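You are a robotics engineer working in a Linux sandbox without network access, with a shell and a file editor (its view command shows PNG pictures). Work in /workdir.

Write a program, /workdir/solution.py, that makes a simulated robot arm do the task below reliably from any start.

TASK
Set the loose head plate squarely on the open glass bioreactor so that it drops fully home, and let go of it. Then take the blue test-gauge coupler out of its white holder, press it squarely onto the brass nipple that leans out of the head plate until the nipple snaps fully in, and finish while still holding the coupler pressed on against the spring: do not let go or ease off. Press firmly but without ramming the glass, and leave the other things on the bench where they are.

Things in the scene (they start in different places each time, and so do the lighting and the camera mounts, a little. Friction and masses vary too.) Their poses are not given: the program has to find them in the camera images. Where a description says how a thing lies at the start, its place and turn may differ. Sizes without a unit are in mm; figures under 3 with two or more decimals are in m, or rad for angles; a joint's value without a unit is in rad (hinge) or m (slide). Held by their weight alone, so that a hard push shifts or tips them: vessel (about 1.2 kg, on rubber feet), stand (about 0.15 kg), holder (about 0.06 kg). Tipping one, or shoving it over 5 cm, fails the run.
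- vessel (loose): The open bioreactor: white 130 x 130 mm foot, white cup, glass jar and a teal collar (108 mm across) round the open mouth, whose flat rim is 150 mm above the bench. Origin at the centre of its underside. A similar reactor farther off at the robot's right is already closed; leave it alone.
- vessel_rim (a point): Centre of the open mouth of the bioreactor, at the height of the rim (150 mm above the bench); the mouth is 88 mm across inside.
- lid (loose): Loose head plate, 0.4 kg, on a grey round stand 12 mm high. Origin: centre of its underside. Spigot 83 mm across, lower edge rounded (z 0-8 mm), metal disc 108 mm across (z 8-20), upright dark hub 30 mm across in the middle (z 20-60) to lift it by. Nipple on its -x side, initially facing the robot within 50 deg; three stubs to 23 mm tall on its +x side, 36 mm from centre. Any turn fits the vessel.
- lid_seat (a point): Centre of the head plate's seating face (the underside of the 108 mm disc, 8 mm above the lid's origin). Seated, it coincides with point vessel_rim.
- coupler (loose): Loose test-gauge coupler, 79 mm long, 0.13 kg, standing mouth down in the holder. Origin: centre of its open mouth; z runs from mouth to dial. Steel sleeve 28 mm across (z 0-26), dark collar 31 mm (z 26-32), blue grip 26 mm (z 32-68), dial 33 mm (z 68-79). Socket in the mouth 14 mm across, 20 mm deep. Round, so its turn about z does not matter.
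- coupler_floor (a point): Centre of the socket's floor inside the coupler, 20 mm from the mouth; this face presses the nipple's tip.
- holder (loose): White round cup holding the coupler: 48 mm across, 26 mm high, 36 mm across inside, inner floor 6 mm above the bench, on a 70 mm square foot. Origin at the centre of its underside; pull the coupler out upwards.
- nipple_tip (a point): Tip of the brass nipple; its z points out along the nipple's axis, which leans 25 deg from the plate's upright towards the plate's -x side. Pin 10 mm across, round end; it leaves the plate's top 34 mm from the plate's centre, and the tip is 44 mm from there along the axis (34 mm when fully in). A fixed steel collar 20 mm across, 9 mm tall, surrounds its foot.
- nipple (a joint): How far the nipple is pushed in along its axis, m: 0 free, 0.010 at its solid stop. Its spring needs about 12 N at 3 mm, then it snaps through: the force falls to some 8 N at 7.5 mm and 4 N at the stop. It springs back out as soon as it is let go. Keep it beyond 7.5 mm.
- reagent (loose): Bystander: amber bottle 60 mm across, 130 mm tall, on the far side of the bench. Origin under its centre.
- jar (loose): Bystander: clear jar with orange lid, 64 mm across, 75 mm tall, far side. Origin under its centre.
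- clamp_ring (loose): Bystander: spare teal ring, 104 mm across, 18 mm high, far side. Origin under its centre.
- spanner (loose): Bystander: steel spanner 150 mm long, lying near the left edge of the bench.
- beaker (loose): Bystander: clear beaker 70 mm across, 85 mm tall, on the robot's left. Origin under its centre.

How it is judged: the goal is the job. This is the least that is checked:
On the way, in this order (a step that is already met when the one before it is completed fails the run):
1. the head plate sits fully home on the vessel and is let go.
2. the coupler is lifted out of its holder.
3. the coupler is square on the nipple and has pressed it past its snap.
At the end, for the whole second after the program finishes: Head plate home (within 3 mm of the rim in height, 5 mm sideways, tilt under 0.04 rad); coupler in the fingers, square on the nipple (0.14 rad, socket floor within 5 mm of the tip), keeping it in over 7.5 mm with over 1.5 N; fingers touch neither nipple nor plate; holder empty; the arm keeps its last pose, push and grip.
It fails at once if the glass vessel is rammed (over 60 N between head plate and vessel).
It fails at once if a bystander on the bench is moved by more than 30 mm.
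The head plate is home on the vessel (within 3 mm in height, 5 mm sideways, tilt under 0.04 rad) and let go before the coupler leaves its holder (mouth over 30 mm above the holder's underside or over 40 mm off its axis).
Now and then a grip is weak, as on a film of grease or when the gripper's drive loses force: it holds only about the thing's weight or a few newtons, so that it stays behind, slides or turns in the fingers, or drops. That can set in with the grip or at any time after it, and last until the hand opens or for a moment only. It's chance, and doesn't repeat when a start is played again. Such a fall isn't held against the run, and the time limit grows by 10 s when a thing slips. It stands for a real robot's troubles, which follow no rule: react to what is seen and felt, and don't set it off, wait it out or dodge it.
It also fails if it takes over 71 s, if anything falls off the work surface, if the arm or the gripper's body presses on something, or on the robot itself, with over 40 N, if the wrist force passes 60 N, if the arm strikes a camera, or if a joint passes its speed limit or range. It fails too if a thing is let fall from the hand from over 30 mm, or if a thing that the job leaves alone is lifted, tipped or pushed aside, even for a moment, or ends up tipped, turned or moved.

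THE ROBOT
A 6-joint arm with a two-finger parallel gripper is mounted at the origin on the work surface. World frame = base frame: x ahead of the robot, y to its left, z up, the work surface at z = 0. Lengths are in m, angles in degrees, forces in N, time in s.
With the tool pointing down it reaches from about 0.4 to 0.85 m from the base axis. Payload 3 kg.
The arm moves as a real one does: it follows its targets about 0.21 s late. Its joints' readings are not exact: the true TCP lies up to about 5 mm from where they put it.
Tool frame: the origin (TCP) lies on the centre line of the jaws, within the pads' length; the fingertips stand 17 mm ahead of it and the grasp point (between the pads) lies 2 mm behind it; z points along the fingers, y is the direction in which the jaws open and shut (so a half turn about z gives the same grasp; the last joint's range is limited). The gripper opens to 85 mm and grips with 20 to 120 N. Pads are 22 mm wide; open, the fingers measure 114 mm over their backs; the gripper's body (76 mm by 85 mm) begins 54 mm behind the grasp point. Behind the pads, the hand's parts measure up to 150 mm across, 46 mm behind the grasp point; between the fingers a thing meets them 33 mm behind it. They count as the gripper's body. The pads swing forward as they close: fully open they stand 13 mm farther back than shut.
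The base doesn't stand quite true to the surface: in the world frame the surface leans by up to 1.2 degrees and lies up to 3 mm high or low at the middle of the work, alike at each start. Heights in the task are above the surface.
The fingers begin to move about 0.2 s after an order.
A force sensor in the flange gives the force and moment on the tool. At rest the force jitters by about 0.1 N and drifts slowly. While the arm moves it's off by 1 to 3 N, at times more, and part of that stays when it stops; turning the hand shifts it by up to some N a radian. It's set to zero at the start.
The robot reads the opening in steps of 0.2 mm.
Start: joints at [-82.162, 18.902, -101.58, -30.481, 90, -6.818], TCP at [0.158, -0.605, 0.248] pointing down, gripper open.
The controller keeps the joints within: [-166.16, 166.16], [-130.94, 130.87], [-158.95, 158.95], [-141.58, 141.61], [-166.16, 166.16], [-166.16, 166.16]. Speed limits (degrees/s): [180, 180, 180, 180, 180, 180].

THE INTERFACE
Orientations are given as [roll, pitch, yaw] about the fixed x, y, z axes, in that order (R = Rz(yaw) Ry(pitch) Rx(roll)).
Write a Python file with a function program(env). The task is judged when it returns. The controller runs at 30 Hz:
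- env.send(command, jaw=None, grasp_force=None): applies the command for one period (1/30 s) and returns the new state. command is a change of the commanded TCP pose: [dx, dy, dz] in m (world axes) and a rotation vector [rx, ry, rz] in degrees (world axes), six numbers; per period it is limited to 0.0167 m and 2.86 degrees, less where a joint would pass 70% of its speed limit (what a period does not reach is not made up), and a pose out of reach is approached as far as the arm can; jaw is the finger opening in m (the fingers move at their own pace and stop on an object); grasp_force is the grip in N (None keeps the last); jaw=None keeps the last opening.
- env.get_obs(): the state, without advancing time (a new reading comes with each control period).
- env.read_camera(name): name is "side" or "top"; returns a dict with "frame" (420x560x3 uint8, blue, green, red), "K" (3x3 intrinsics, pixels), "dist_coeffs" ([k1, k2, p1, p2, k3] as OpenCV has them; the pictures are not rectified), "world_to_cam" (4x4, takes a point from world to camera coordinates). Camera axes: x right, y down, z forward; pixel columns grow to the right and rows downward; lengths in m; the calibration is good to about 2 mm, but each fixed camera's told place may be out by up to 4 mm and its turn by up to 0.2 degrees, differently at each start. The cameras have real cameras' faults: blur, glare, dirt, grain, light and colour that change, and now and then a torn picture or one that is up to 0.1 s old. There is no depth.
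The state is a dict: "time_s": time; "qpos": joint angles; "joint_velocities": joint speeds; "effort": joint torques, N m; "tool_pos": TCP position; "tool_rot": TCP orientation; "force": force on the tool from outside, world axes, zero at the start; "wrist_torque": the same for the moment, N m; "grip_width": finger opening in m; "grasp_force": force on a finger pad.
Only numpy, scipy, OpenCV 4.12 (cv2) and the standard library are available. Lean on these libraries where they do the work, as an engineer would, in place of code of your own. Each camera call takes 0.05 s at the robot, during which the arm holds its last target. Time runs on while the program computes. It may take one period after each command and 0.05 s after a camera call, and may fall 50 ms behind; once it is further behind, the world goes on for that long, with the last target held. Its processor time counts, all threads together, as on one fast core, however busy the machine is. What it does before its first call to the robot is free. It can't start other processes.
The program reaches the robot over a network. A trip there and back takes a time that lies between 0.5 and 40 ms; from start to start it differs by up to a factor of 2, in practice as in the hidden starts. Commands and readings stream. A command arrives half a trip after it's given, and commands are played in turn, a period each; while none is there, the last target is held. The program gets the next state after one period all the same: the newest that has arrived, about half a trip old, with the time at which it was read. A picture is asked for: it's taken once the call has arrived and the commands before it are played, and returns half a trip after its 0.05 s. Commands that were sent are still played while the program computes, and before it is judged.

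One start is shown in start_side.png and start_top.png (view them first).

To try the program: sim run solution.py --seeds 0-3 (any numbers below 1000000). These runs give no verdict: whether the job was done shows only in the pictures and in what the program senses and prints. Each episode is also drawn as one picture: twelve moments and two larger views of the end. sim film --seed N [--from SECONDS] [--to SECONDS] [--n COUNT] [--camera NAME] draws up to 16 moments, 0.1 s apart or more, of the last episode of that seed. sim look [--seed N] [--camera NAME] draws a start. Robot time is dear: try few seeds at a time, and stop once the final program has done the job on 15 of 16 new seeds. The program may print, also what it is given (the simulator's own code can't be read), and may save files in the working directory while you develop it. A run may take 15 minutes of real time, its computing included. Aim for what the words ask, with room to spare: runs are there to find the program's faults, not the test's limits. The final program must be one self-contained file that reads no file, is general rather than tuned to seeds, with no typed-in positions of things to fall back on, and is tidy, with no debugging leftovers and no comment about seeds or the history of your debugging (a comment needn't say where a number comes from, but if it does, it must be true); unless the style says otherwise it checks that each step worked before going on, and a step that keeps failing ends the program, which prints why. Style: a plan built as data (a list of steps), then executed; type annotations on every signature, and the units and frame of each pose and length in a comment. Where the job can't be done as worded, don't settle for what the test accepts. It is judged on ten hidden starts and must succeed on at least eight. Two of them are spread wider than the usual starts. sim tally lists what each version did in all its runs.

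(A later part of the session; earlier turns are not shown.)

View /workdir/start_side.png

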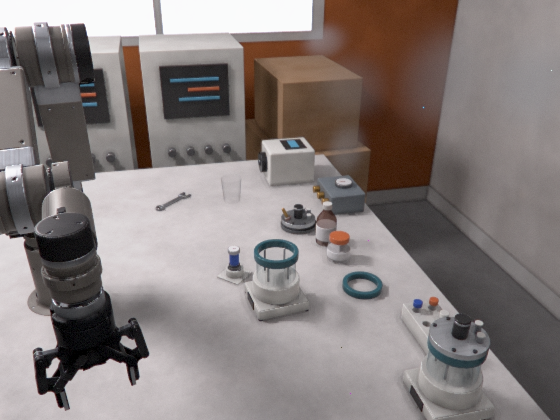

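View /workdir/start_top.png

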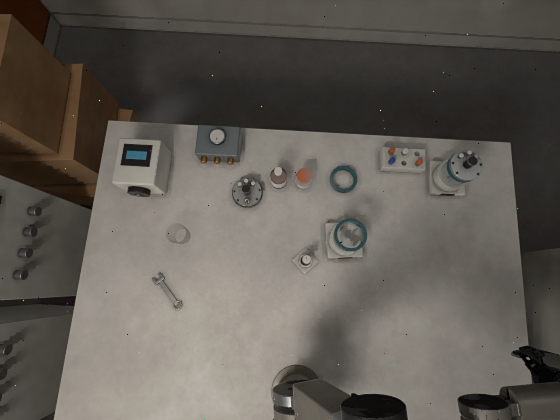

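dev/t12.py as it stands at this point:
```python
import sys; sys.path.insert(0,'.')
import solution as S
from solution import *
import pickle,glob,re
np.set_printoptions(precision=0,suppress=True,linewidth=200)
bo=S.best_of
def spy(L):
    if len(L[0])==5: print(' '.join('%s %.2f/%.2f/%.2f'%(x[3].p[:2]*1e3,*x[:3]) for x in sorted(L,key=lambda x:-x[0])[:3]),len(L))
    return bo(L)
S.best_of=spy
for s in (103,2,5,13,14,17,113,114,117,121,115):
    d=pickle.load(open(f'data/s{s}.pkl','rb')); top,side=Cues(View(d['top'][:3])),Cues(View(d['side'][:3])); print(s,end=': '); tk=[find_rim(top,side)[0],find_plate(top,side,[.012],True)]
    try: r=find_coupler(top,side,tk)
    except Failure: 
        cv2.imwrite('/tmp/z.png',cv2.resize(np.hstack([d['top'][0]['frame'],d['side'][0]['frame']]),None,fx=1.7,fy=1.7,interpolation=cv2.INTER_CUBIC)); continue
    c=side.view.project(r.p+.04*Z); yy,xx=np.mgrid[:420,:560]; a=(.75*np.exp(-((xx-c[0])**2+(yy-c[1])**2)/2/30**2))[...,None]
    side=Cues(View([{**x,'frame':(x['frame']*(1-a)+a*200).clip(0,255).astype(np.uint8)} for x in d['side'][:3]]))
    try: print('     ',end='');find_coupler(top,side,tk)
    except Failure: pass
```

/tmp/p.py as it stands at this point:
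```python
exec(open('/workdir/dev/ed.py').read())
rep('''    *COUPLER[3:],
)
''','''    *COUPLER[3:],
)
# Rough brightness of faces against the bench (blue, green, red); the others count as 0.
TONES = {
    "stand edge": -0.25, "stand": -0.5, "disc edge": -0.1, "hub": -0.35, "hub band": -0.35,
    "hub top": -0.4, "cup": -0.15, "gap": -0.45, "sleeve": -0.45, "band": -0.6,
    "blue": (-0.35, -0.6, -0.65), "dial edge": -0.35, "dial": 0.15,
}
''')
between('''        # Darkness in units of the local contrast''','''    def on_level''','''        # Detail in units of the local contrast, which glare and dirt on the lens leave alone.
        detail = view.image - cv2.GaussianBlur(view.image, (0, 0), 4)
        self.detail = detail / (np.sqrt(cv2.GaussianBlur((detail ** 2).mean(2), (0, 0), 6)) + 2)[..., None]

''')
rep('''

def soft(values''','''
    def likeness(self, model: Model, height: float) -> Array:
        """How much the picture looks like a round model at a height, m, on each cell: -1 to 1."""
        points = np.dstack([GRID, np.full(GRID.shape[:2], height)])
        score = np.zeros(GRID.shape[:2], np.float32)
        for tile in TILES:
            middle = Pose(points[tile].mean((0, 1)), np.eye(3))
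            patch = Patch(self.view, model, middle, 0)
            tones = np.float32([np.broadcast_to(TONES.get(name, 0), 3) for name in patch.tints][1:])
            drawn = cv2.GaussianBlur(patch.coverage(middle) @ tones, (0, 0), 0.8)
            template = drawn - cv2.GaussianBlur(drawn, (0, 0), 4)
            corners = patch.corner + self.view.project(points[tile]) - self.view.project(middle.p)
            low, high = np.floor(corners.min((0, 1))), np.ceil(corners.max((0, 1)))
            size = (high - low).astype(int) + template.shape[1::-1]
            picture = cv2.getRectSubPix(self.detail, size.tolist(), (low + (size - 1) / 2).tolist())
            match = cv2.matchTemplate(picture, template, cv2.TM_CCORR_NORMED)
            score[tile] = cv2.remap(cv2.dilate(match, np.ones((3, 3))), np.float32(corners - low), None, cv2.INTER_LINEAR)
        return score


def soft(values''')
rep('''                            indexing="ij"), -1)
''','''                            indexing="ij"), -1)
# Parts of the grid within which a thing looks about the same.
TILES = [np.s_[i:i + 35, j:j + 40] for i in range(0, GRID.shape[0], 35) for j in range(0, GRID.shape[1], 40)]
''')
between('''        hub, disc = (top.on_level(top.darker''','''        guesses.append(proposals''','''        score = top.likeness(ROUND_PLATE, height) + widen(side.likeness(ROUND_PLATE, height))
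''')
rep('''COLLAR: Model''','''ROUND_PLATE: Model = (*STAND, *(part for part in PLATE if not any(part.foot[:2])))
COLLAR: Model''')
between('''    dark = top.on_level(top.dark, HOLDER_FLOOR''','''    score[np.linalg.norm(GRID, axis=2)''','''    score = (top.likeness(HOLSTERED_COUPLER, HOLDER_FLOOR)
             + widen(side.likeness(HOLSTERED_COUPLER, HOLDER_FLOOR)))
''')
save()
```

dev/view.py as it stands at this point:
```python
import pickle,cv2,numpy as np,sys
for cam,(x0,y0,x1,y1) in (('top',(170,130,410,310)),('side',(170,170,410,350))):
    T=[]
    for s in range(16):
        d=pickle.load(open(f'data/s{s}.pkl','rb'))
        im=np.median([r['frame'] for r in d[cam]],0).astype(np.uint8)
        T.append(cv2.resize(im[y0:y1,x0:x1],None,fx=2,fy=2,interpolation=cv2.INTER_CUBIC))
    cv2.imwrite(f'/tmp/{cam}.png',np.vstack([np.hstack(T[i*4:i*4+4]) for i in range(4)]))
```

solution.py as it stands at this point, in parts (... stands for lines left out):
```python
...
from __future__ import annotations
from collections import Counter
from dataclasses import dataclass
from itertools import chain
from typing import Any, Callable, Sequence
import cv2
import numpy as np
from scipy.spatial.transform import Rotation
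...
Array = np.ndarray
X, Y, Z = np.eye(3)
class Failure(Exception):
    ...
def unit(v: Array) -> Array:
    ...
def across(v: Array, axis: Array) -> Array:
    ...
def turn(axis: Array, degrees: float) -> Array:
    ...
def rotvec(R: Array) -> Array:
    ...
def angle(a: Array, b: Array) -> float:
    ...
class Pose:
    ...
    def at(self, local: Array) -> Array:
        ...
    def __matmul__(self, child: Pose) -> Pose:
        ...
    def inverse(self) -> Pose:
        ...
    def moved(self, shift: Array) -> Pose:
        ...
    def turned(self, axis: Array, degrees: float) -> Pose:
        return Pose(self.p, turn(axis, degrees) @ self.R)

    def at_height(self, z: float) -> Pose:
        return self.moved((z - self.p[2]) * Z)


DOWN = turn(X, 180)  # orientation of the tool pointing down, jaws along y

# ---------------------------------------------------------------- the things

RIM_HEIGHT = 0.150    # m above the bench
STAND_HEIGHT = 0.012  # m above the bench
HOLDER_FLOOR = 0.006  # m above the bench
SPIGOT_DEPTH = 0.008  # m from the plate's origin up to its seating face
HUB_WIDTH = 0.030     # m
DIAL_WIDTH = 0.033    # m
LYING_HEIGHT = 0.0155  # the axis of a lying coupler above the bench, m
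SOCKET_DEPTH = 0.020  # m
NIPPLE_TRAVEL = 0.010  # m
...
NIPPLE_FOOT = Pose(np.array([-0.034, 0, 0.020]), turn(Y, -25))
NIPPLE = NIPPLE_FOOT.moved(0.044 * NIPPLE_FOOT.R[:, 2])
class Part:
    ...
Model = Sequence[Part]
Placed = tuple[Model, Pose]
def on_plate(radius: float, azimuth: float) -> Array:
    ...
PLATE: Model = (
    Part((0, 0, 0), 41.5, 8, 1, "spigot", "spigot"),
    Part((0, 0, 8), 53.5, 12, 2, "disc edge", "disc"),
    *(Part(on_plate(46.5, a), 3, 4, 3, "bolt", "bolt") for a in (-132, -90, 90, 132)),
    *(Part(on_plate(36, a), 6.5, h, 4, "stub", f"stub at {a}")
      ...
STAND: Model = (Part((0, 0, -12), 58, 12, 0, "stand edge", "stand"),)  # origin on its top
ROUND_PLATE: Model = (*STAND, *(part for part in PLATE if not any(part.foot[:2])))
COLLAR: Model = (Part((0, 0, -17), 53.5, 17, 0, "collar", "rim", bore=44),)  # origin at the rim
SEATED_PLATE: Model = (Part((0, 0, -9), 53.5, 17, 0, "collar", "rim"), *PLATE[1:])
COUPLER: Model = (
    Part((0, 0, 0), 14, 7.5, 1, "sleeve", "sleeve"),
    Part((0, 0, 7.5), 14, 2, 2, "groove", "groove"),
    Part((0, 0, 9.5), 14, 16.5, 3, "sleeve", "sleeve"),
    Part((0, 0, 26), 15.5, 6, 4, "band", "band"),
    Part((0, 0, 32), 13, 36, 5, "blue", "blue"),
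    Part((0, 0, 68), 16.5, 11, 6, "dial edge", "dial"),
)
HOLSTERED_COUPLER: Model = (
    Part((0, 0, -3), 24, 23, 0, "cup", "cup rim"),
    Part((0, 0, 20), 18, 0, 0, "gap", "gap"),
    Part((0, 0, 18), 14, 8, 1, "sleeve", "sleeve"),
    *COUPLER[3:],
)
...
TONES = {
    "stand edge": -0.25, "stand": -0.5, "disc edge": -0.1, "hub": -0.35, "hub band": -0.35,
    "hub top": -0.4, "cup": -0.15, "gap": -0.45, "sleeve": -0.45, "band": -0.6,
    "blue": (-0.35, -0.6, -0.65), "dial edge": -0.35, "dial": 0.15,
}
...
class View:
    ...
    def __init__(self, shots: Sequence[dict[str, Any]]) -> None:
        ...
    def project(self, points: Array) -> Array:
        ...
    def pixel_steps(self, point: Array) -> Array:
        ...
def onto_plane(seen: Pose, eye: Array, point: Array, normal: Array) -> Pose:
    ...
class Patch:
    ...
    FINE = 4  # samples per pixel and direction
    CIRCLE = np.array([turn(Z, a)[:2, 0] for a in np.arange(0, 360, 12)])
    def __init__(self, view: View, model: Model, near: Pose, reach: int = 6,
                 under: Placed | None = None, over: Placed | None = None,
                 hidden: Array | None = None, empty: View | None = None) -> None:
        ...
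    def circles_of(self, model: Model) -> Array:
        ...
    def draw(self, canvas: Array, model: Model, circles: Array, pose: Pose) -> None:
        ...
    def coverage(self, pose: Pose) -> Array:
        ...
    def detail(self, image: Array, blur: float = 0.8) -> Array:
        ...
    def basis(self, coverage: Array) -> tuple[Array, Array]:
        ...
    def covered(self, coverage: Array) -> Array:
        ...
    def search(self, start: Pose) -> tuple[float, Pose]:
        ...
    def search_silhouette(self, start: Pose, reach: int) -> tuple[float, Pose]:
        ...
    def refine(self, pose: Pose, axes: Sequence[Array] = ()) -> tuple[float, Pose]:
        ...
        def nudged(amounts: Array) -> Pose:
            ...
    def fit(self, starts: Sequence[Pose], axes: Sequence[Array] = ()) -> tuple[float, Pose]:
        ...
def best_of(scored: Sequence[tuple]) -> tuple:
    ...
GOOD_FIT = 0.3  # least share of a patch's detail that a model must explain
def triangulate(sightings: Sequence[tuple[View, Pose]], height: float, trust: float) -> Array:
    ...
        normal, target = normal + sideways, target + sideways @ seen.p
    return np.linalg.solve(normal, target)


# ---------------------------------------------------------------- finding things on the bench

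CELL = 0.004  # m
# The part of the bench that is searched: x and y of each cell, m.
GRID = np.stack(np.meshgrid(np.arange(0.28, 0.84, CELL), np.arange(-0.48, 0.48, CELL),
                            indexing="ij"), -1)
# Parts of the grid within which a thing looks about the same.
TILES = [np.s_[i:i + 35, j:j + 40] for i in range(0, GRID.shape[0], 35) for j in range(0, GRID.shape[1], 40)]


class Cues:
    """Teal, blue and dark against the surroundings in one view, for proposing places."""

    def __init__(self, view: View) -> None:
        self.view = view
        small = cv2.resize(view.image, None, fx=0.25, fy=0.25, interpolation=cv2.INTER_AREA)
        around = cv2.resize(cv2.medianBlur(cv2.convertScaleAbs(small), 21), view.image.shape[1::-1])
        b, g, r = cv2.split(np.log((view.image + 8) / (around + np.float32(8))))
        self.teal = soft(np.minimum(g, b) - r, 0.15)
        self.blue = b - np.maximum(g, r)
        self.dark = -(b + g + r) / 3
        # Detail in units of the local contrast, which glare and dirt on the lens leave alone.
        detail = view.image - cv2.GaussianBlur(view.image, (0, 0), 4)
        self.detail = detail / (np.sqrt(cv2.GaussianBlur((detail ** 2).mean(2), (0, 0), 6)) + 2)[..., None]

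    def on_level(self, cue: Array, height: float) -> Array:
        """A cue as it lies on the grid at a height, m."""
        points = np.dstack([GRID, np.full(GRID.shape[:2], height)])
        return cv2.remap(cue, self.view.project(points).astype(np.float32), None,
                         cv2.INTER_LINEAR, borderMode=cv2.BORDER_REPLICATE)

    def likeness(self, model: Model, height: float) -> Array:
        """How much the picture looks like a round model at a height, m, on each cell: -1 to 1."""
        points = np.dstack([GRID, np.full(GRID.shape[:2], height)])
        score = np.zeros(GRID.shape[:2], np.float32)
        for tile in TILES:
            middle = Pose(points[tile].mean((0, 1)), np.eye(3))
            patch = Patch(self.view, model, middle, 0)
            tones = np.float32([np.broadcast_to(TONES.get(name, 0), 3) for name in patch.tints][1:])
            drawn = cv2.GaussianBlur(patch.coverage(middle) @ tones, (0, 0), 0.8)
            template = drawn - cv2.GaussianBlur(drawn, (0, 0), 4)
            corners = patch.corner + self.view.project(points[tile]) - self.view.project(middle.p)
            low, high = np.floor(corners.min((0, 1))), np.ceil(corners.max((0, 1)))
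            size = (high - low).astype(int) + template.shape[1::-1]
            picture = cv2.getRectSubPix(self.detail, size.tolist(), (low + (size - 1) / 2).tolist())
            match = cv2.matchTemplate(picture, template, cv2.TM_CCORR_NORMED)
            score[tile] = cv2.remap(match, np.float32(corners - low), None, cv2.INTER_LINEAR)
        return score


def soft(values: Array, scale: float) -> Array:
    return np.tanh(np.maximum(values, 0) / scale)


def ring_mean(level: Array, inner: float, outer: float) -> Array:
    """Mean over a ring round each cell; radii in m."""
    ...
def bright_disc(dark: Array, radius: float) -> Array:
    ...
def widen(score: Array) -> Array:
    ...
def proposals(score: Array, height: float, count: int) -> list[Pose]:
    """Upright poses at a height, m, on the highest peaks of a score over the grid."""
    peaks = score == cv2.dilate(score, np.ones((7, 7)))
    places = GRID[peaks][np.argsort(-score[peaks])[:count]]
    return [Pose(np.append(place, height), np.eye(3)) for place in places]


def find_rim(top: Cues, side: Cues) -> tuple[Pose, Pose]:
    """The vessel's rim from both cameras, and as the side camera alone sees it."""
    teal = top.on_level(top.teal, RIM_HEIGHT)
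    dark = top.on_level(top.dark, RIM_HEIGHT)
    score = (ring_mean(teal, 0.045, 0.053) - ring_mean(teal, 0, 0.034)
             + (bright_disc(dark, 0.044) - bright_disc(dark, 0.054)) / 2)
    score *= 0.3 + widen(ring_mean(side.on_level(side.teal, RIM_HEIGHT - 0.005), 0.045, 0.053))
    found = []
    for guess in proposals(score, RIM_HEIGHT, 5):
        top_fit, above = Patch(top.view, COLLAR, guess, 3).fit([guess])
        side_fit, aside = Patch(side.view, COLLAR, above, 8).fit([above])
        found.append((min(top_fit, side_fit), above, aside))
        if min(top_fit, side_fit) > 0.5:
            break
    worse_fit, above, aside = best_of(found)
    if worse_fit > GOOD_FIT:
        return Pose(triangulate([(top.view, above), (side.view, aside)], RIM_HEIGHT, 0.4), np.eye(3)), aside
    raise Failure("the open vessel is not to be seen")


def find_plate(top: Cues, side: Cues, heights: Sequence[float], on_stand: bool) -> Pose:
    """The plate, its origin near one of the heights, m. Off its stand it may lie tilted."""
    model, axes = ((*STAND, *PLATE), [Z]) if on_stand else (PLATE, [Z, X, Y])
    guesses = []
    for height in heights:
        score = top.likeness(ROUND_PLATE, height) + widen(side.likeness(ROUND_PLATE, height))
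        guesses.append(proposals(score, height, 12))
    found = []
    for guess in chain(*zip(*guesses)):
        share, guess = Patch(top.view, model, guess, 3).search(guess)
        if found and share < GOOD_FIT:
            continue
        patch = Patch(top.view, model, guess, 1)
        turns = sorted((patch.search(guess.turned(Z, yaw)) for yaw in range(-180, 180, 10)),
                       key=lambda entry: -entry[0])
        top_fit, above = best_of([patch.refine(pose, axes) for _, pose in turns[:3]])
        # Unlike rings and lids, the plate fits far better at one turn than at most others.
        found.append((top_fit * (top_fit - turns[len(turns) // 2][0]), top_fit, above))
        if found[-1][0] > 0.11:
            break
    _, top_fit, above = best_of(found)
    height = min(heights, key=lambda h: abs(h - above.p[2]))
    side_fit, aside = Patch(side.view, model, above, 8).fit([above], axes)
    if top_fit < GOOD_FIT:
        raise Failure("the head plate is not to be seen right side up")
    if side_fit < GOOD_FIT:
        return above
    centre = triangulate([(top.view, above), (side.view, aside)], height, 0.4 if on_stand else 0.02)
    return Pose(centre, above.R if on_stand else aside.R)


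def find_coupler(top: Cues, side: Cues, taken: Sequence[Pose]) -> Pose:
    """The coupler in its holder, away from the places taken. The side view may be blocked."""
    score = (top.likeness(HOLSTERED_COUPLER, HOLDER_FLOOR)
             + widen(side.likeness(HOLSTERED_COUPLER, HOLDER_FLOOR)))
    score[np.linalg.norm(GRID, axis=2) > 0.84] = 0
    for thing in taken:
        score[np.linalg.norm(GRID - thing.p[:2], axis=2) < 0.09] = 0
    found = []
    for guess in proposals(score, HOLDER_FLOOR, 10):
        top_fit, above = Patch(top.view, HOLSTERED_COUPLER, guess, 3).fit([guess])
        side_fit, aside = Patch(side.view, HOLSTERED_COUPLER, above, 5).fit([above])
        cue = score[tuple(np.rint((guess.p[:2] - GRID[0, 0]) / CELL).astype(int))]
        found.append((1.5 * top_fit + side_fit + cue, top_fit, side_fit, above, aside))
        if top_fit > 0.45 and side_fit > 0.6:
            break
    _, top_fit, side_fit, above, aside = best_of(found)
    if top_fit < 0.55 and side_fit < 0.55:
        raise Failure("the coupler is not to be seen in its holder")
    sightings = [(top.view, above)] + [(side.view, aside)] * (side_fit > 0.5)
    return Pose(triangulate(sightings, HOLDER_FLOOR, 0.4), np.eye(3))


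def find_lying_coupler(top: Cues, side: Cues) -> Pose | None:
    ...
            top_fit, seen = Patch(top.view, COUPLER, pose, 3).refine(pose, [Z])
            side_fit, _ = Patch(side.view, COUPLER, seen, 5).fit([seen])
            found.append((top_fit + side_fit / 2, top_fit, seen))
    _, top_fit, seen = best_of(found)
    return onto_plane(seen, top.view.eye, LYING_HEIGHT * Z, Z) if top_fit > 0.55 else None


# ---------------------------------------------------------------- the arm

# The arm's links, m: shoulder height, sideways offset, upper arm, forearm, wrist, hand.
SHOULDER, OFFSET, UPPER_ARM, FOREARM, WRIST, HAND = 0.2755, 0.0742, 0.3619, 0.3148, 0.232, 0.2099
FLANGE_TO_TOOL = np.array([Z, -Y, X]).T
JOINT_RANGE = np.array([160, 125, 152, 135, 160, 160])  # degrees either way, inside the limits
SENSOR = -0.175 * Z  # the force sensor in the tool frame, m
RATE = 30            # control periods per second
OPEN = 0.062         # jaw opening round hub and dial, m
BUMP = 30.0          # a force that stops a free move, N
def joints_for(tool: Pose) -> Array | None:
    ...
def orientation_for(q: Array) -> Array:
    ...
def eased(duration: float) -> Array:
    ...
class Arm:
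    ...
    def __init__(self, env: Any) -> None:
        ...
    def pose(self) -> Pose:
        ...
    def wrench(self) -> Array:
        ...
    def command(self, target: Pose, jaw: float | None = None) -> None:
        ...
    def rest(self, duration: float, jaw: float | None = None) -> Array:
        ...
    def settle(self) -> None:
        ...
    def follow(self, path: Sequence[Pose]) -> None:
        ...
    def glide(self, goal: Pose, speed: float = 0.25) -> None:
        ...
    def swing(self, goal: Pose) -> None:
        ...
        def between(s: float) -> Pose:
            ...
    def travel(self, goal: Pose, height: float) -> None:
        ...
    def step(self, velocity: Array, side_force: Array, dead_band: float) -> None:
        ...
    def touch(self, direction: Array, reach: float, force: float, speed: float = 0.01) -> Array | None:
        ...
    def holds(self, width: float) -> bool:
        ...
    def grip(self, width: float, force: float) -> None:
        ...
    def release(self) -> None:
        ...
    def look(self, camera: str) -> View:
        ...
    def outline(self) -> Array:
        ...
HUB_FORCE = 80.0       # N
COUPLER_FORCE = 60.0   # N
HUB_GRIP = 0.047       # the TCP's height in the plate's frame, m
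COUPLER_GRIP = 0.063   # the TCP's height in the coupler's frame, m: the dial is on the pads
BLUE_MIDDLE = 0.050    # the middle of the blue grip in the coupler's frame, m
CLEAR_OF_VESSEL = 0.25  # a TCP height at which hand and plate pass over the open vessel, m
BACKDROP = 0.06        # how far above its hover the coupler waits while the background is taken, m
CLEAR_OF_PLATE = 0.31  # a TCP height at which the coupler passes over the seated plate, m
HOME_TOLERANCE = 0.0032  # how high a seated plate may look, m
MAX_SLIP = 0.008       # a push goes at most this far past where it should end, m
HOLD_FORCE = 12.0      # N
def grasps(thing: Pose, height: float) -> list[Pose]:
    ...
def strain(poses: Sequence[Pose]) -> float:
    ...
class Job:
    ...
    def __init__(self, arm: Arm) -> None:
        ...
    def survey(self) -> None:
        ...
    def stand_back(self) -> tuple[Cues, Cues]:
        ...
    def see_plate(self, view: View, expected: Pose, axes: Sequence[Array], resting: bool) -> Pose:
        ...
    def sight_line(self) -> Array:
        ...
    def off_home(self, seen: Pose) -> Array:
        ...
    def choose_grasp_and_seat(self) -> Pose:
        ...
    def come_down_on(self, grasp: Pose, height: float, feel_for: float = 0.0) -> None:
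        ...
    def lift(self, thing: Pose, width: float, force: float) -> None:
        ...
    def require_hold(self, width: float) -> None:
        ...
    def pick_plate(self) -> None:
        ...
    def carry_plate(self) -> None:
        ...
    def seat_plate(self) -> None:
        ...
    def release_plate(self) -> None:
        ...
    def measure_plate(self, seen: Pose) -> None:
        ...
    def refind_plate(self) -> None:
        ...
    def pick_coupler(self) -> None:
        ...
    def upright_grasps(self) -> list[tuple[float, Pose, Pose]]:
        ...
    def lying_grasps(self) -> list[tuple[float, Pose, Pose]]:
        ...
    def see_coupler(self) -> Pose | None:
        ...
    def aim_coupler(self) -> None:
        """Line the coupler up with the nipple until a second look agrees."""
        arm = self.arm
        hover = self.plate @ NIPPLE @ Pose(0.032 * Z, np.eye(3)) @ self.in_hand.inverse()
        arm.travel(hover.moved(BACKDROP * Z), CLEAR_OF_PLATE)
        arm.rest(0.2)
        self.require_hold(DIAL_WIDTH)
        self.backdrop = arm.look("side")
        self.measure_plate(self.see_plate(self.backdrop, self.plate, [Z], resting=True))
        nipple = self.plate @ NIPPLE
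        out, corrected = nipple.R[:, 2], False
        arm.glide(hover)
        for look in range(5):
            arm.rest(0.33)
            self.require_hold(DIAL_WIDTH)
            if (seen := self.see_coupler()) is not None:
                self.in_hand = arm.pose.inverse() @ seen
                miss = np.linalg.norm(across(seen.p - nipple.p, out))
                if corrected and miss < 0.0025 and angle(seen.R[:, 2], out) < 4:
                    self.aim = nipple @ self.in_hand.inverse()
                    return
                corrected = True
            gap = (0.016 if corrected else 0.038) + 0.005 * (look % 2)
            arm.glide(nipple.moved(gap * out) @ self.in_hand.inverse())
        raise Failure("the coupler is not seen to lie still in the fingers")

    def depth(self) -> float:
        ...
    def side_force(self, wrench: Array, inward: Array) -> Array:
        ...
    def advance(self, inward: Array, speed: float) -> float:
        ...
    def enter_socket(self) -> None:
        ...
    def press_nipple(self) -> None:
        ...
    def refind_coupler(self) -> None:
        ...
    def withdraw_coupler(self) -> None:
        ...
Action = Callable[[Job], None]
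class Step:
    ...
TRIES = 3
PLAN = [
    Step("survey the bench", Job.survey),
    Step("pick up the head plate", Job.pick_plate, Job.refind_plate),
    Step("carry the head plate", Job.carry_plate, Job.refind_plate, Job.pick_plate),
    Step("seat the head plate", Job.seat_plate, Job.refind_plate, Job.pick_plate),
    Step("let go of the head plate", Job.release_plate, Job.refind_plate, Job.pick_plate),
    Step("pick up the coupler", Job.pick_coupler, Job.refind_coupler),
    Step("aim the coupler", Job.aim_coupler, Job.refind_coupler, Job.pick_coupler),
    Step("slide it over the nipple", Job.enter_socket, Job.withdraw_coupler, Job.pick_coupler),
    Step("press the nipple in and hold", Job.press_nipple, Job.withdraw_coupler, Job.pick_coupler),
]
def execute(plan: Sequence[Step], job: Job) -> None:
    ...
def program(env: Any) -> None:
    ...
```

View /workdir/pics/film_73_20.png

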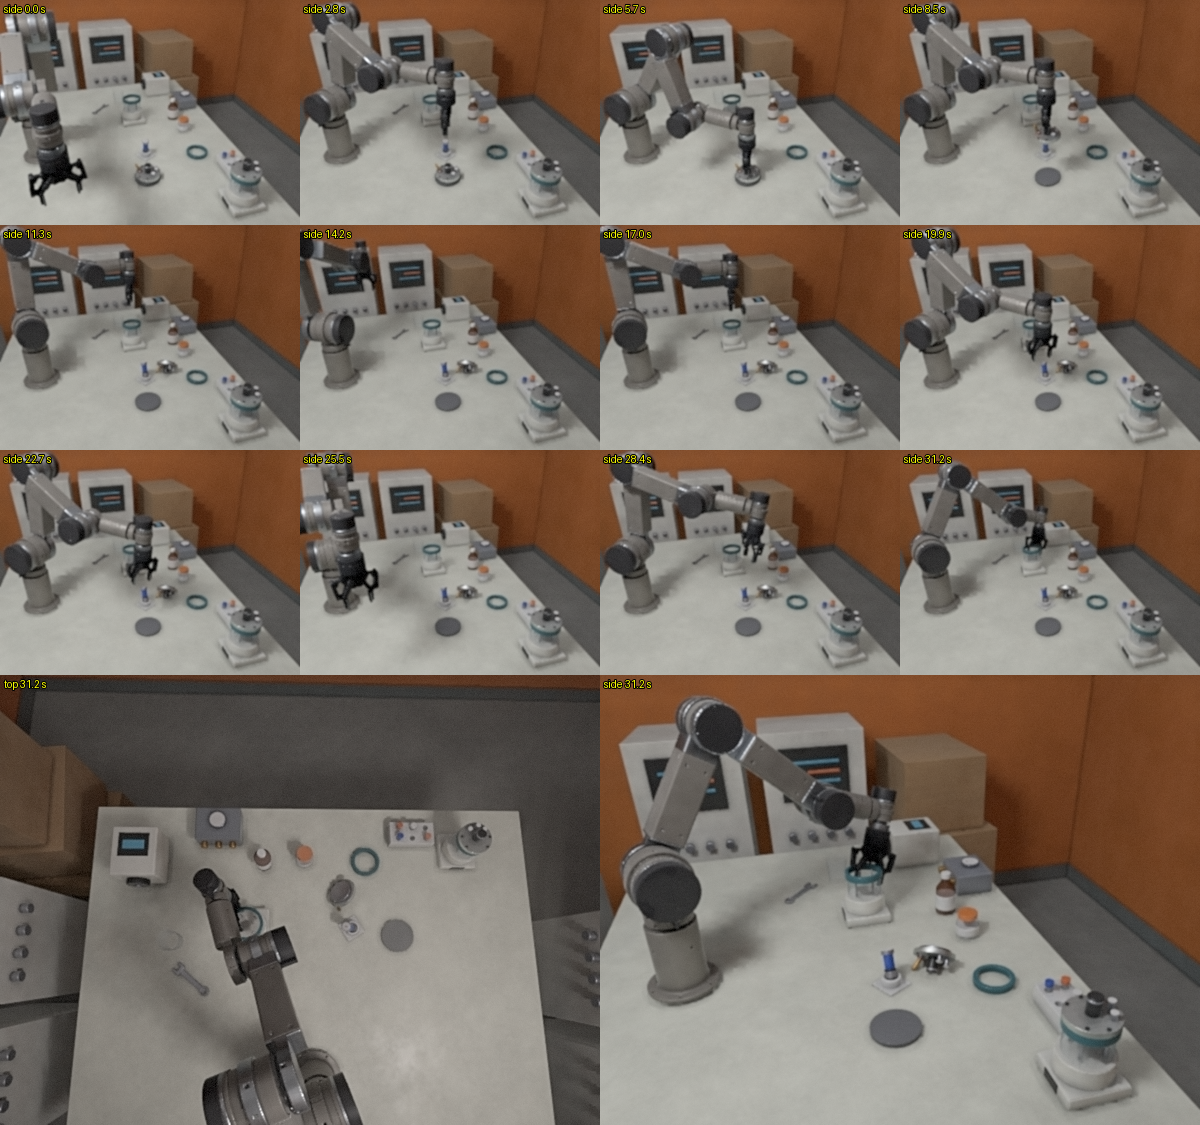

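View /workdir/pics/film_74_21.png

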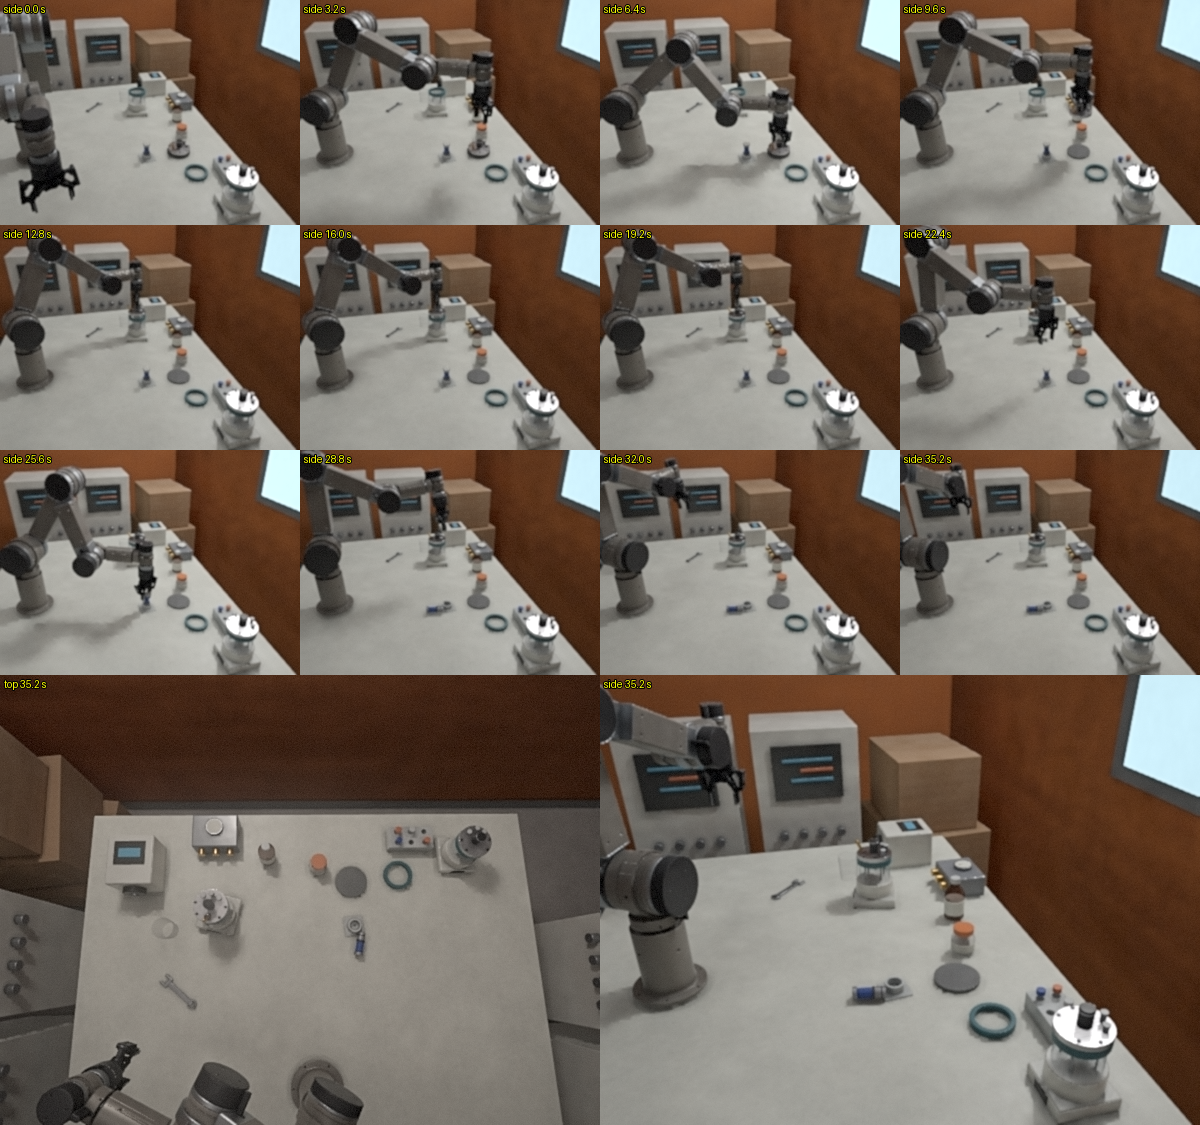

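```bash
cd /workdir && cat > dev/t12.py <<'E'
import sys; sys.path.insert(0,'.')
from solution import *
import solution,pickle
np.set_printoptions(precision=1,suppress=True,linewidth=200)
def cues(s,k=-1):
    log,shots,T=pickle.load(open(f'data/r{s}.pkl','rb'))
    i=[i for i,(n,o,r) in enumerate(shots) if n=='top'][::3][k]
    return Cues(View([r for n,o,r in shots[i:i+3]])),Cues(View([r for n,o,r in shots[i+3:i+6]]))
if __name__=='__main__':
    f=Patch.refine; T=[]
    def g(self,*a):
        r=f(self,*a); print('   %.2f'%r[0],r[1].p*1e3,r[1].R[:,2],rotvec(r[1].R)[2].round())
        im=cv2.resize(self.picture.clip(0,255).astype(np.uint8),None,fx=5,fy=5)
        for c in (self.view.project(r[1].at(self.circles[:,:2]))-self.corner+.5).reshape(-1,30,2): cv2.polylines(im,[(c*5).astype(np.int32)],1,(0,255,255))
        T.append(cv2.resize(im,(200,200))); return r
    Patch.refine=g
    print(find_lying_coupler(*cues(21)))
    for k in (1,2):
        try: print(find_plate(*cues(20,k),[.006,.15],False))
        except Failure as e: print(e)
    T=T[:18]; T+=[T[0]*0]*(-len(T)%6); cv2.imwrite('/tmp/z.png',np.vstack([np.hstack(T[i:i+6]) for i in range(0,len(T),6)]))
E
OMP_NUM_THREADS=1 python3 dev/t12.py
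```

View /tmp/z.png

```text
   0.29 [ 402.2 -146.6   15.3] [ 1.  -0.2  0. ] 123.0
   0.38 [ 394.1 -149.2    6.6] [ 1.  -0.2  0. ] 123.0
   0.27 [ 469.9 -106.4   19.2] [-0.1 -1.   0. ] 63.0
   0.15 [ 455.7 -103.9   17.3] [-0.1 -1.   0. ] 63.0
   0.24 [ 457.9 -206.2   16.7] [0.1 1.  0. ] -73.0
   0.20 [ 470.  -207.2   20.5] [0.1 1.  0. ] -73.0
   0.39 [ 887.3 -320.5   15.8] [-1.  0.  0.] -1.0
   0.11 [ 893.2 -326.6    7.1] [-1.  0.  0.] -1.0
   0.37 [ 884.7 -322.8   15.3] [-1.   0.3  0. ] -14.0
   0.16 [ 897.4 -319.    28.4] [-1.   0.3  0. ] -14.0
   0.34 [ 789.1 -291.9   14.7] [ 0.9 -0.5  0. ] 110.0
   0.11 [ 803.6 -291.6   22. ] [ 0.9 -0.5  0. ] 110.0
   0.31 [ 729.2 -413.4   18.4] [-0.3  1.   0. ] -58.0
   0.18 [ 724.7 -414.    15.2] [-0.3  1.   0. ] -58.0
   0.25 [ 705.8 -314.7   16.2] [ 0.1 -1.   0. ] 72.0
   0.15 [ 710.  -316.9   14.2] [ 0.1 -1.   0. ] 72.0
   0.27 [ 682.4 -403.7   13.8] [0.2 1.  0. ] -78.0
   0.11 [ 672.6 -401.6   13.2] [0.2 1.  0. ] -78.0
None
   0.63 [ 736.1 -191.1    2.8] [ 0. -0.  1.] -121.0
   0.64 [ 736.8 -190.4    3. ] [-0.1 -0.   1. ] -98.0
   0.64 [ 736.2 -190.9    2.9] [-0. -0.  1.] -126.0
   0.83 [ 454.8 -248.9  148.6] [ 0.  -0.1  1. ] -47.0
   0.82 [ 454.8 -248.9  148.6] [ 0.  -0.1  1. ] -61.0
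   0.83 [ 455.  -248.9  148.7] [ 0.  -0.1  1. ] -76.0
   0.12 [ 457.3 -248.3  150.8] [-0.  -0.2  1. ] -75.0
Pose(p=array([ 0.5, -0.2,  0.1]), R=array([[ 0.2,  1. ,  0. ],
       [-1. ,  0.2, -0.1],
       [-0.1, -0. ,  1. ]]))
   0.67 [ 736.2 -191.2    2.9] [ 0.1 -0.   1. ] -120.0
   0.66 [ 736.4 -190.9    2.9] [ 0.1 -0.1  1. ] -112.0
   0.67 [ 737.  -190.7    3. ] [ 0.  -0.1  1. ] -104.0
   0.45 [ 466.4 -297.5    5.5] [-0.   0.1  1. ] -162.0
   0.45 [ 466.4 -297.6    5.5] [-0.   0.1  1. ] 169.0
   0.45 [ 466.6 -297.5    5.6] [-0.   0.1  1. ] -43.0
   0.54 [501.3 230.2   4.3] [0.3 0.2 0.9] 94.0
   0.53 [503.2 230.    4.7] [0.3 0.2 0.9] 54.0
   0.52 [501.6 228.6   4.4] [0.3 0.2 0.9] -145.0
   0.31 [490.9 242.9  23.7] [0.3 0.2 0.9] 94.0
Pose(p=array([0.5, 0.2, 0. ]), R=array([[-0.1, -1. ,  0.3],
       [ 1. , -0.1,  0.2],
       [-0.2,  0.3,  0.9]]))
```

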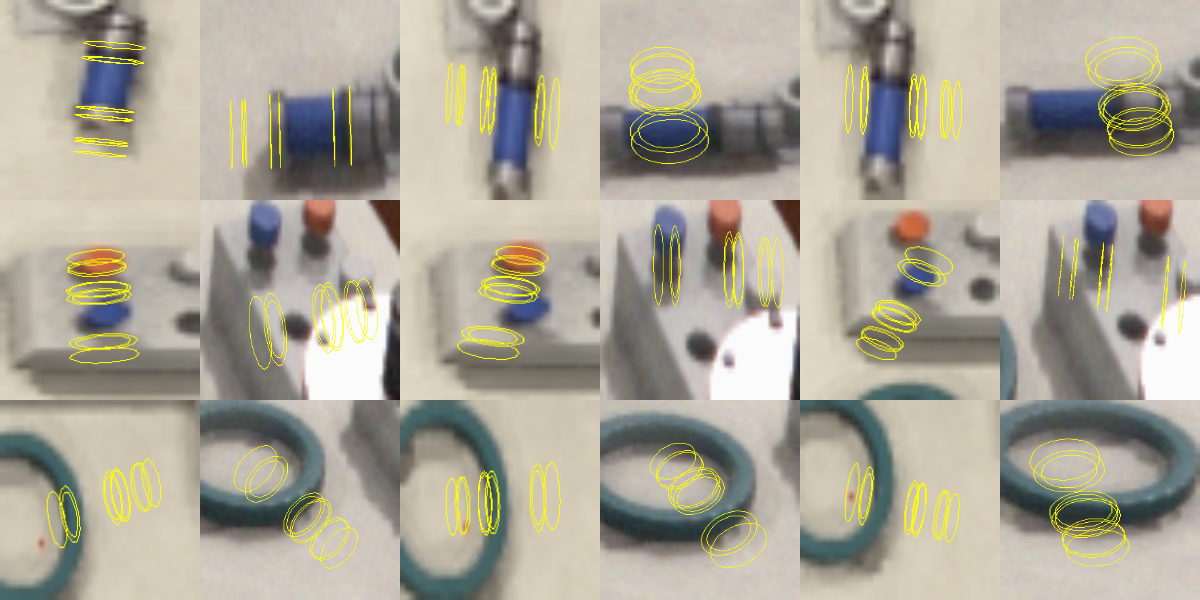

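```bash
cd /workdir && cat > /tmp/a.py <<'E'
import sys; sys.path.insert(0,'dev')
from t12 import *
top,side=cues(21)
above, aside = (soft(ring_mean(c.on_level(c.blue, LYING_HEIGHT), 0, 0.012), 0.2) for c in (top, side))
guess=proposals(above * (0.5 + widen(aside)), LYING_HEIGHT, 3)[0]; print(guess.p*1e3)
for yaw in range(0,360,15):
    p=guess.turned(Z, yaw) @ Pose(BLUE_MIDDLE * X, turn(Y, -90))
    a,q=Patch(top.view, COUPLER, p, 3).search(p); b,r=Patch(top.view, COUPLER, q, 3).refine(q,[Z]); c,u=Patch(side.view,COUPLER,r,5).fit([r])
    print(yaw,'%.2f %.2f %.2f'%(a,b,c),r.at(.05*Z)*1e3,r.R[:,2]*10)
    if yaw==15:
        T=[]
        for v,pp in ((top.view,r),(side.view,u)):
            P=Patch(v,COUPLER,pp,5); im=cv2.resize(P.picture.clip(0,255).astype(np.uint8),None,fx=10,fy=10); T.append(cv2.resize(im,(400,400)))
            for c in (v.project(pp.at(P.circles[:,:2]))-P.corner+.5).reshape(-1,30,2): cv2.polylines(im,[(c*10).astype(np.int32)],1,(0,255,255))
            T.append(cv2.resize(im,(400,400)))
        cv2.imwrite('/tmp/z.png',np.hstack(T))
E
python3 /tmp/a.py
```

View /tmp/z.png

```text
[ 452.  -156.    15.5]
0 0.15 0.29 0.41 [ 451.4 -153.9   15.4] [-9.8  2.   0. ]
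15 0.14 0.16 0.16 [ 459.2 -154.9   17.2] [-9.8 -2.   0. ]
30 0.13 0.16 0.18 [ 460.  -159.8   18.3] [-9.4 -3.3  0. ]
45 0.09 0.08 0.13 [ 454.4 -154.2   15.2] [-6.4 -7.7  0. ]
60 0.15 0.18 0.20 [ 450.8 -154.8   12.3] [-2.3 -9.7  0. ]
75 0.24 0.28 0.16 [ 462.8 -156.4   16.9] [-1.8 -9.8  0. ]
90 0.25 0.27 0.15 [ 462.8 -155.9   19.2] [-1.4 -9.9  0. ]
105 0.13 0.12 0.13 [ 453.5 -152.2   15.2] [ 3.1 -9.5  0. ]
120 0.09 0.09 0.16 [ 450.9 -155.2   12.6] [ 7.8 -6.2  0. ]
135 0.15 0.17 0.18 [ 457.5 -160.4   15.2] [ 8.8 -4.8  0. ]
150 0.16 0.28 0.42 [ 457.4 -155.2   15.8] [ 9.8 -2.1  0. ]
165 0.28 0.29 0.38 [ 451.5 -154.5   15.3] [ 9.9 -1.6  0. ]
180 0.19 0.29 0.38 [ 451.6 -154.5   15.3] [ 9.9 -1.6  0. ]
195 0.15 0.17 0.16 [ 446.2 -163.7   14.3] [9.8 2.2 0. ]
210 0.11 0.12 0.13 [ 457.8 -158.1   16. ] [9.3 3.7 0. ]
225 0.09 0.07 0.14 [ 455.8 -154.4   16. ] [7.3 6.8 0. ]
240 0.13 0.19 0.21 [ 448.7 -154.    17.2] [2.8 9.6 0. ]
255 0.20 0.25 0.20 [ 462.2 -156.    19.3] [1.1 9.9 0. ]
270 0.24 0.24 0.20 [ 462.5 -156.4   16.7] [ 0.9 10.   0. ]
285 0.11 0.10 0.08 [ 452.4 -148.8   17.1] [-4.3  9.   0. ]
300 0.12 0.14 0.12 [ 444.1 -161.2   16. ] [-7.2  7.   0. ]
315 0.14 0.13 0.12 [ 443.9 -161.5   14.2] [-7.3  6.8  0. ]
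330 0.15 0.29 0.40 [ 451.3 -153.8   16.2] [-9.8  1.9  0. ]
345 0.24 0.29 0.41 [ 451.4 -153.9   15.4] [-9.8  1.9  0. ]
```

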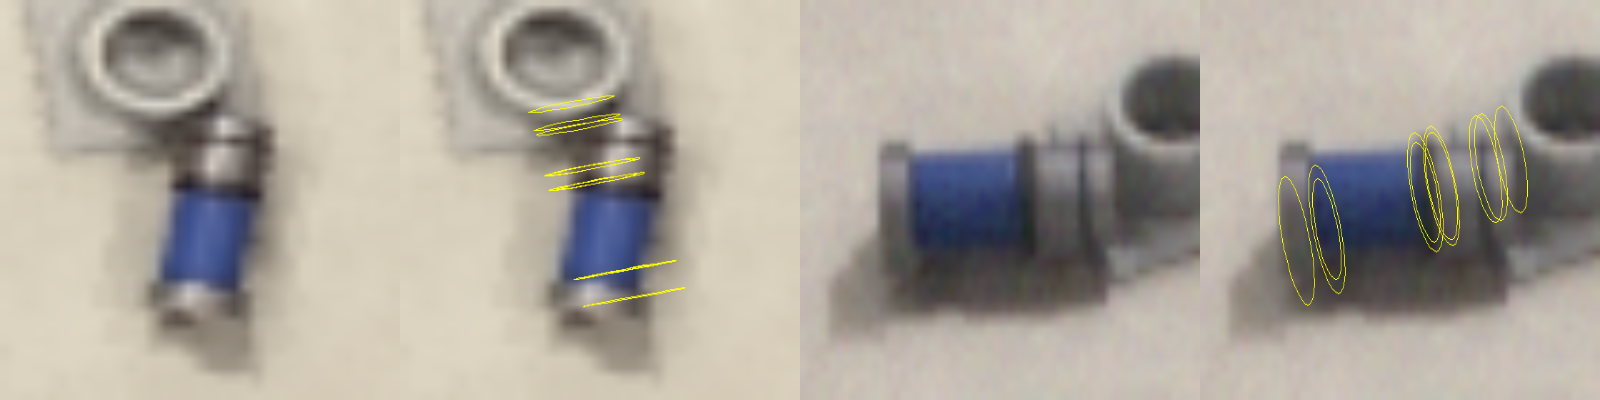

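```bash
cd /workdir && cat > /tmp/p.py <<'E'
exec(open('/workdir/dev/ed.py').read())
between('''    def on_level(self''','''

def soft(values''','''    def on_level(self, cue: Array, height: float) -> Array:
        """A cue as it lies on the grid at a height, m."""
        return cv2.remap(cue, np.float32(self.view.project(GRID + height * Z)), None,
                         cv2.INTER_LINEAR, borderMode=cv2.BORDER_REPLICATE)

    def likeness(self, model: Model, pose: Pose, shifts: Array) -> Array:
        """How like a model the picture is, -1 to 1, for a grid of small shifts, m, of a pose."""
        patch = Patch(self.view, model, pose, 0)
        tones = np.float32([np.broadcast_to(TONES.get(name, 0), 3) for name in patch.tints][1:])
        drawn = cv2.GaussianBlur(patch.coverage(pose) @ tones, (0, 0), 0.8)
        template = drawn - cv2.GaussianBlur(drawn, (0, 0), 4)
        corners = patch.corner + self.view.project(pose.p + shifts) - self.view.project(pose.p)
        low, high = np.floor(corners.min((0, 1))), np.ceil(corners.max((0, 1)))
        size = (high - low).astype(int) + template.shape[1::-1]
        picture = cv2.getRectSubPix(self.detail, size.tolist(), (low + (size - 1) / 2).tolist())
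        match = cv2.matchTemplate(picture, template, cv2.TM_CCORR_NORMED)
        return cv2.remap(match, np.float32(corners - low), None, cv2.INTER_LINEAR)

    def scan(self, model: Model, height: float) -> Array:
        """The likeness of a round model at a height, m, on each cell of the grid."""
        score = np.zeros(GRID.shape[:2])
        for tile in TILES:
            middle = GRID[tile].mean((0, 1))
            score[tile] = self.likeness(model, upright(middle + height * Z), GRID[tile] - middle)
        return score
''')
between('''# The part of the bench that is searched''','''

class Cues''','''# The part of the bench that is searched: the point of each cell, m.
GRID = np.dstack(np.meshgrid(np.arange(0.28, 0.84, CELL), np.arange(-0.48, 0.48, CELL), 0,
                             indexing="ij"))
# Parts of the grid within which a thing looks about the same.
TILES = [np.s_[i:i + 35, j:j + 40] for i in range(0, GRID.shape[0], 35)
         for j in range(0, GRID.shape[1], 40)]
''')
rep('''DOWN = turn(X, 180)''','''def upright(point: Array) -> Pose:
    return Pose(point, np.eye(3))


DOWN = turn(X, 180)''')
rep('[Pose(np.append(place, height), np.eye(3)) for','[upright(place + height * Z) for')
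rep('top.likeness(ROUND_PLATE, height) + widen(side.likeness(ROUND_PLATE, height))','top.scan(ROUND_PLATE, height) + widen(side.scan(ROUND_PLATE, height))')
rep('''(top.likeness(HOLSTERED_COUPLER, HOLDER_FLOOR)
             + widen(side.likeness(HOLSTERED_COUPLER, HOLDER_FLOOR)))''','''top.scan(HOLSTERED_COUPLER, HOLDER_FLOOR)
    score += widen(side.scan(HOLSTERED_COUPLER, HOLDER_FLOOR))''')
rep('GRID - thing.p[:2]','GRID - across(thing.p, Z)')
rep('(guess.p[:2] - GRID[0, 0])','(guess.p - GRID[0, 0])[:2]')
rep('return Pose(triangulate([(top.view, above), (side.view, aside)], RIM_HEIGHT, 0.4), np.eye(3)), aside','return upright(triangulate([(top.view, above), (side.view, aside)], RIM_HEIGHT, 0.4)), aside')
rep('Pose(triangulate(sightings, HOLDER_FLOOR, 0.4), np.eye(3))','upright(triangulate(sightings, HOLDER_FLOOR, 0.4))')
rep('Pose(0.032 * Z, np.eye(3))','upright(0.032 * Z)')
between('''    found = []
    for guess in proposals(above * (0.5''','''

# ---------------------------------------------------------------- the arm''','''    shifts = np.moveaxis(np.mgrid[-8:9, -8:9, 0:1][..., 0], 0, -1) * 0.0015
    found = []
    for guess in proposals(above * (0.5 + widen(aside)), LYING_HEIGHT, 3):
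        for yaw in range(0, 360, 6):
            pose = guess.turned(Z, yaw) @ Pose(BLUE_MIDDLE * X, turn(Y, -90))
            score = top.likeness(COUPLER, pose, shifts) + widen(side.likeness(COUPLER, pose, shifts))
            found.append((score.max(), pose.moved(shifts.reshape(-1, 3)[score.argmax()])))
    score, pose = best_of(found)
    return pose if score > 0.9 else None
''')
save()
E
python3 /tmp/p.py; cat > /tmp/a.py <<'E'
import sys,time; sys.path.insert(0,'dev')
from t12 import *
b=solution.best_of
def bo(f):
    for s,p in sorted(f,key=lambda e:-e[0])[:N]: print('%.2f'%s,p.at(.05*Z)*1e3,p.R[:,2]*10)
    return b(f)
solution.best_of=bo
N=10;t=time.process_time(); find_lying_coupler(*cues(21)); print(time.process_time()-t)
N=1
for s in (0,1,2,3,4,5,6,7,8,9,10,11,12,13,14,15):
    d=pickle.load(open(f'data/s{s}.pkl','rb')); find_lying_coupler(Cues(View(d['top'][:3])),Cues(View(d['side'][:3])))
E
OMP_NUM_THREADS=1 python3 /tmp/a.py
```

```text
0.60 [ 846.5 -321.5   15.5] [-10.   0.   0.]
0.59 [ 842.  -320.    15.5] [-9.9  1.   0. ]
0.58 [ 444.5 -162.    15.5] [-10.   0.   0.]
0.57 [ 443.  -163.5   15.5] [-9.9 -1.   0. ]
0.57 [ 452.  -159.    15.5] [ 9.8 -2.1  0. ]
0.56 [ 452.  -163.5   15.5] [ 9.1 -4.1  0. ]
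0.56 [ 446.  -160.5   15.5] [-9.9  1.   0. ]
0.56 [ 446.  -156.    15.5] [-9.8  2.1  0. ]
0.56 [ 450.5 -160.5   15.5] [ 9.5 -3.1  0. ]
0.56 [ 848.  -321.5   15.5] [-9.9 -1.   0. ]
0.8318550009999999
0.81 [ 787.5 -192.    15.5] [2.1 9.8 0. ]
0.82 [ 756.5 -164.    15.5] [2.1 9.8 0. ]
1.03 [ 780.5 -179.    15.5] [ 9.5 -3.1  0. ]
0.82 [ 791.5 -183.5   15.5] [4.1 9.1 0. ]
0.80 [ 775.  -164.    15.5] [4.1 9.1 0. ]
0.86 [ 743.5 -251.    15.5] [10. -0.  0.]
0.89 [ 827.  -144.    15.5] [-9.8  2.1  0. ]
0.87 [ 703.5 -140.    15.5] [-9.8 -2.1  0. ]
0.64 [360.  447.   15.5] [7.4 6.7 0. ]
0.85 [ 766.  -180.    15.5] [3.1 9.5 0. ]
0.86 [ 752.  -100.    15.5] [4.1 9.1 0. ]
0.68 [ 839.  -324.5   15.5] [-10.   0.   0.]
0.92 [ 827.  -168.5   15.5] [5.  8.7 0. ]
0.69 [ 839.5 -204.    15.5] [ -0. -10.   0.]
0.74 [ 676.  -131.5   15.5] [3.1 9.5 0. ]
0.87 [ 773.5 -119.5   15.5] [4.1 9.1 0. ]
```

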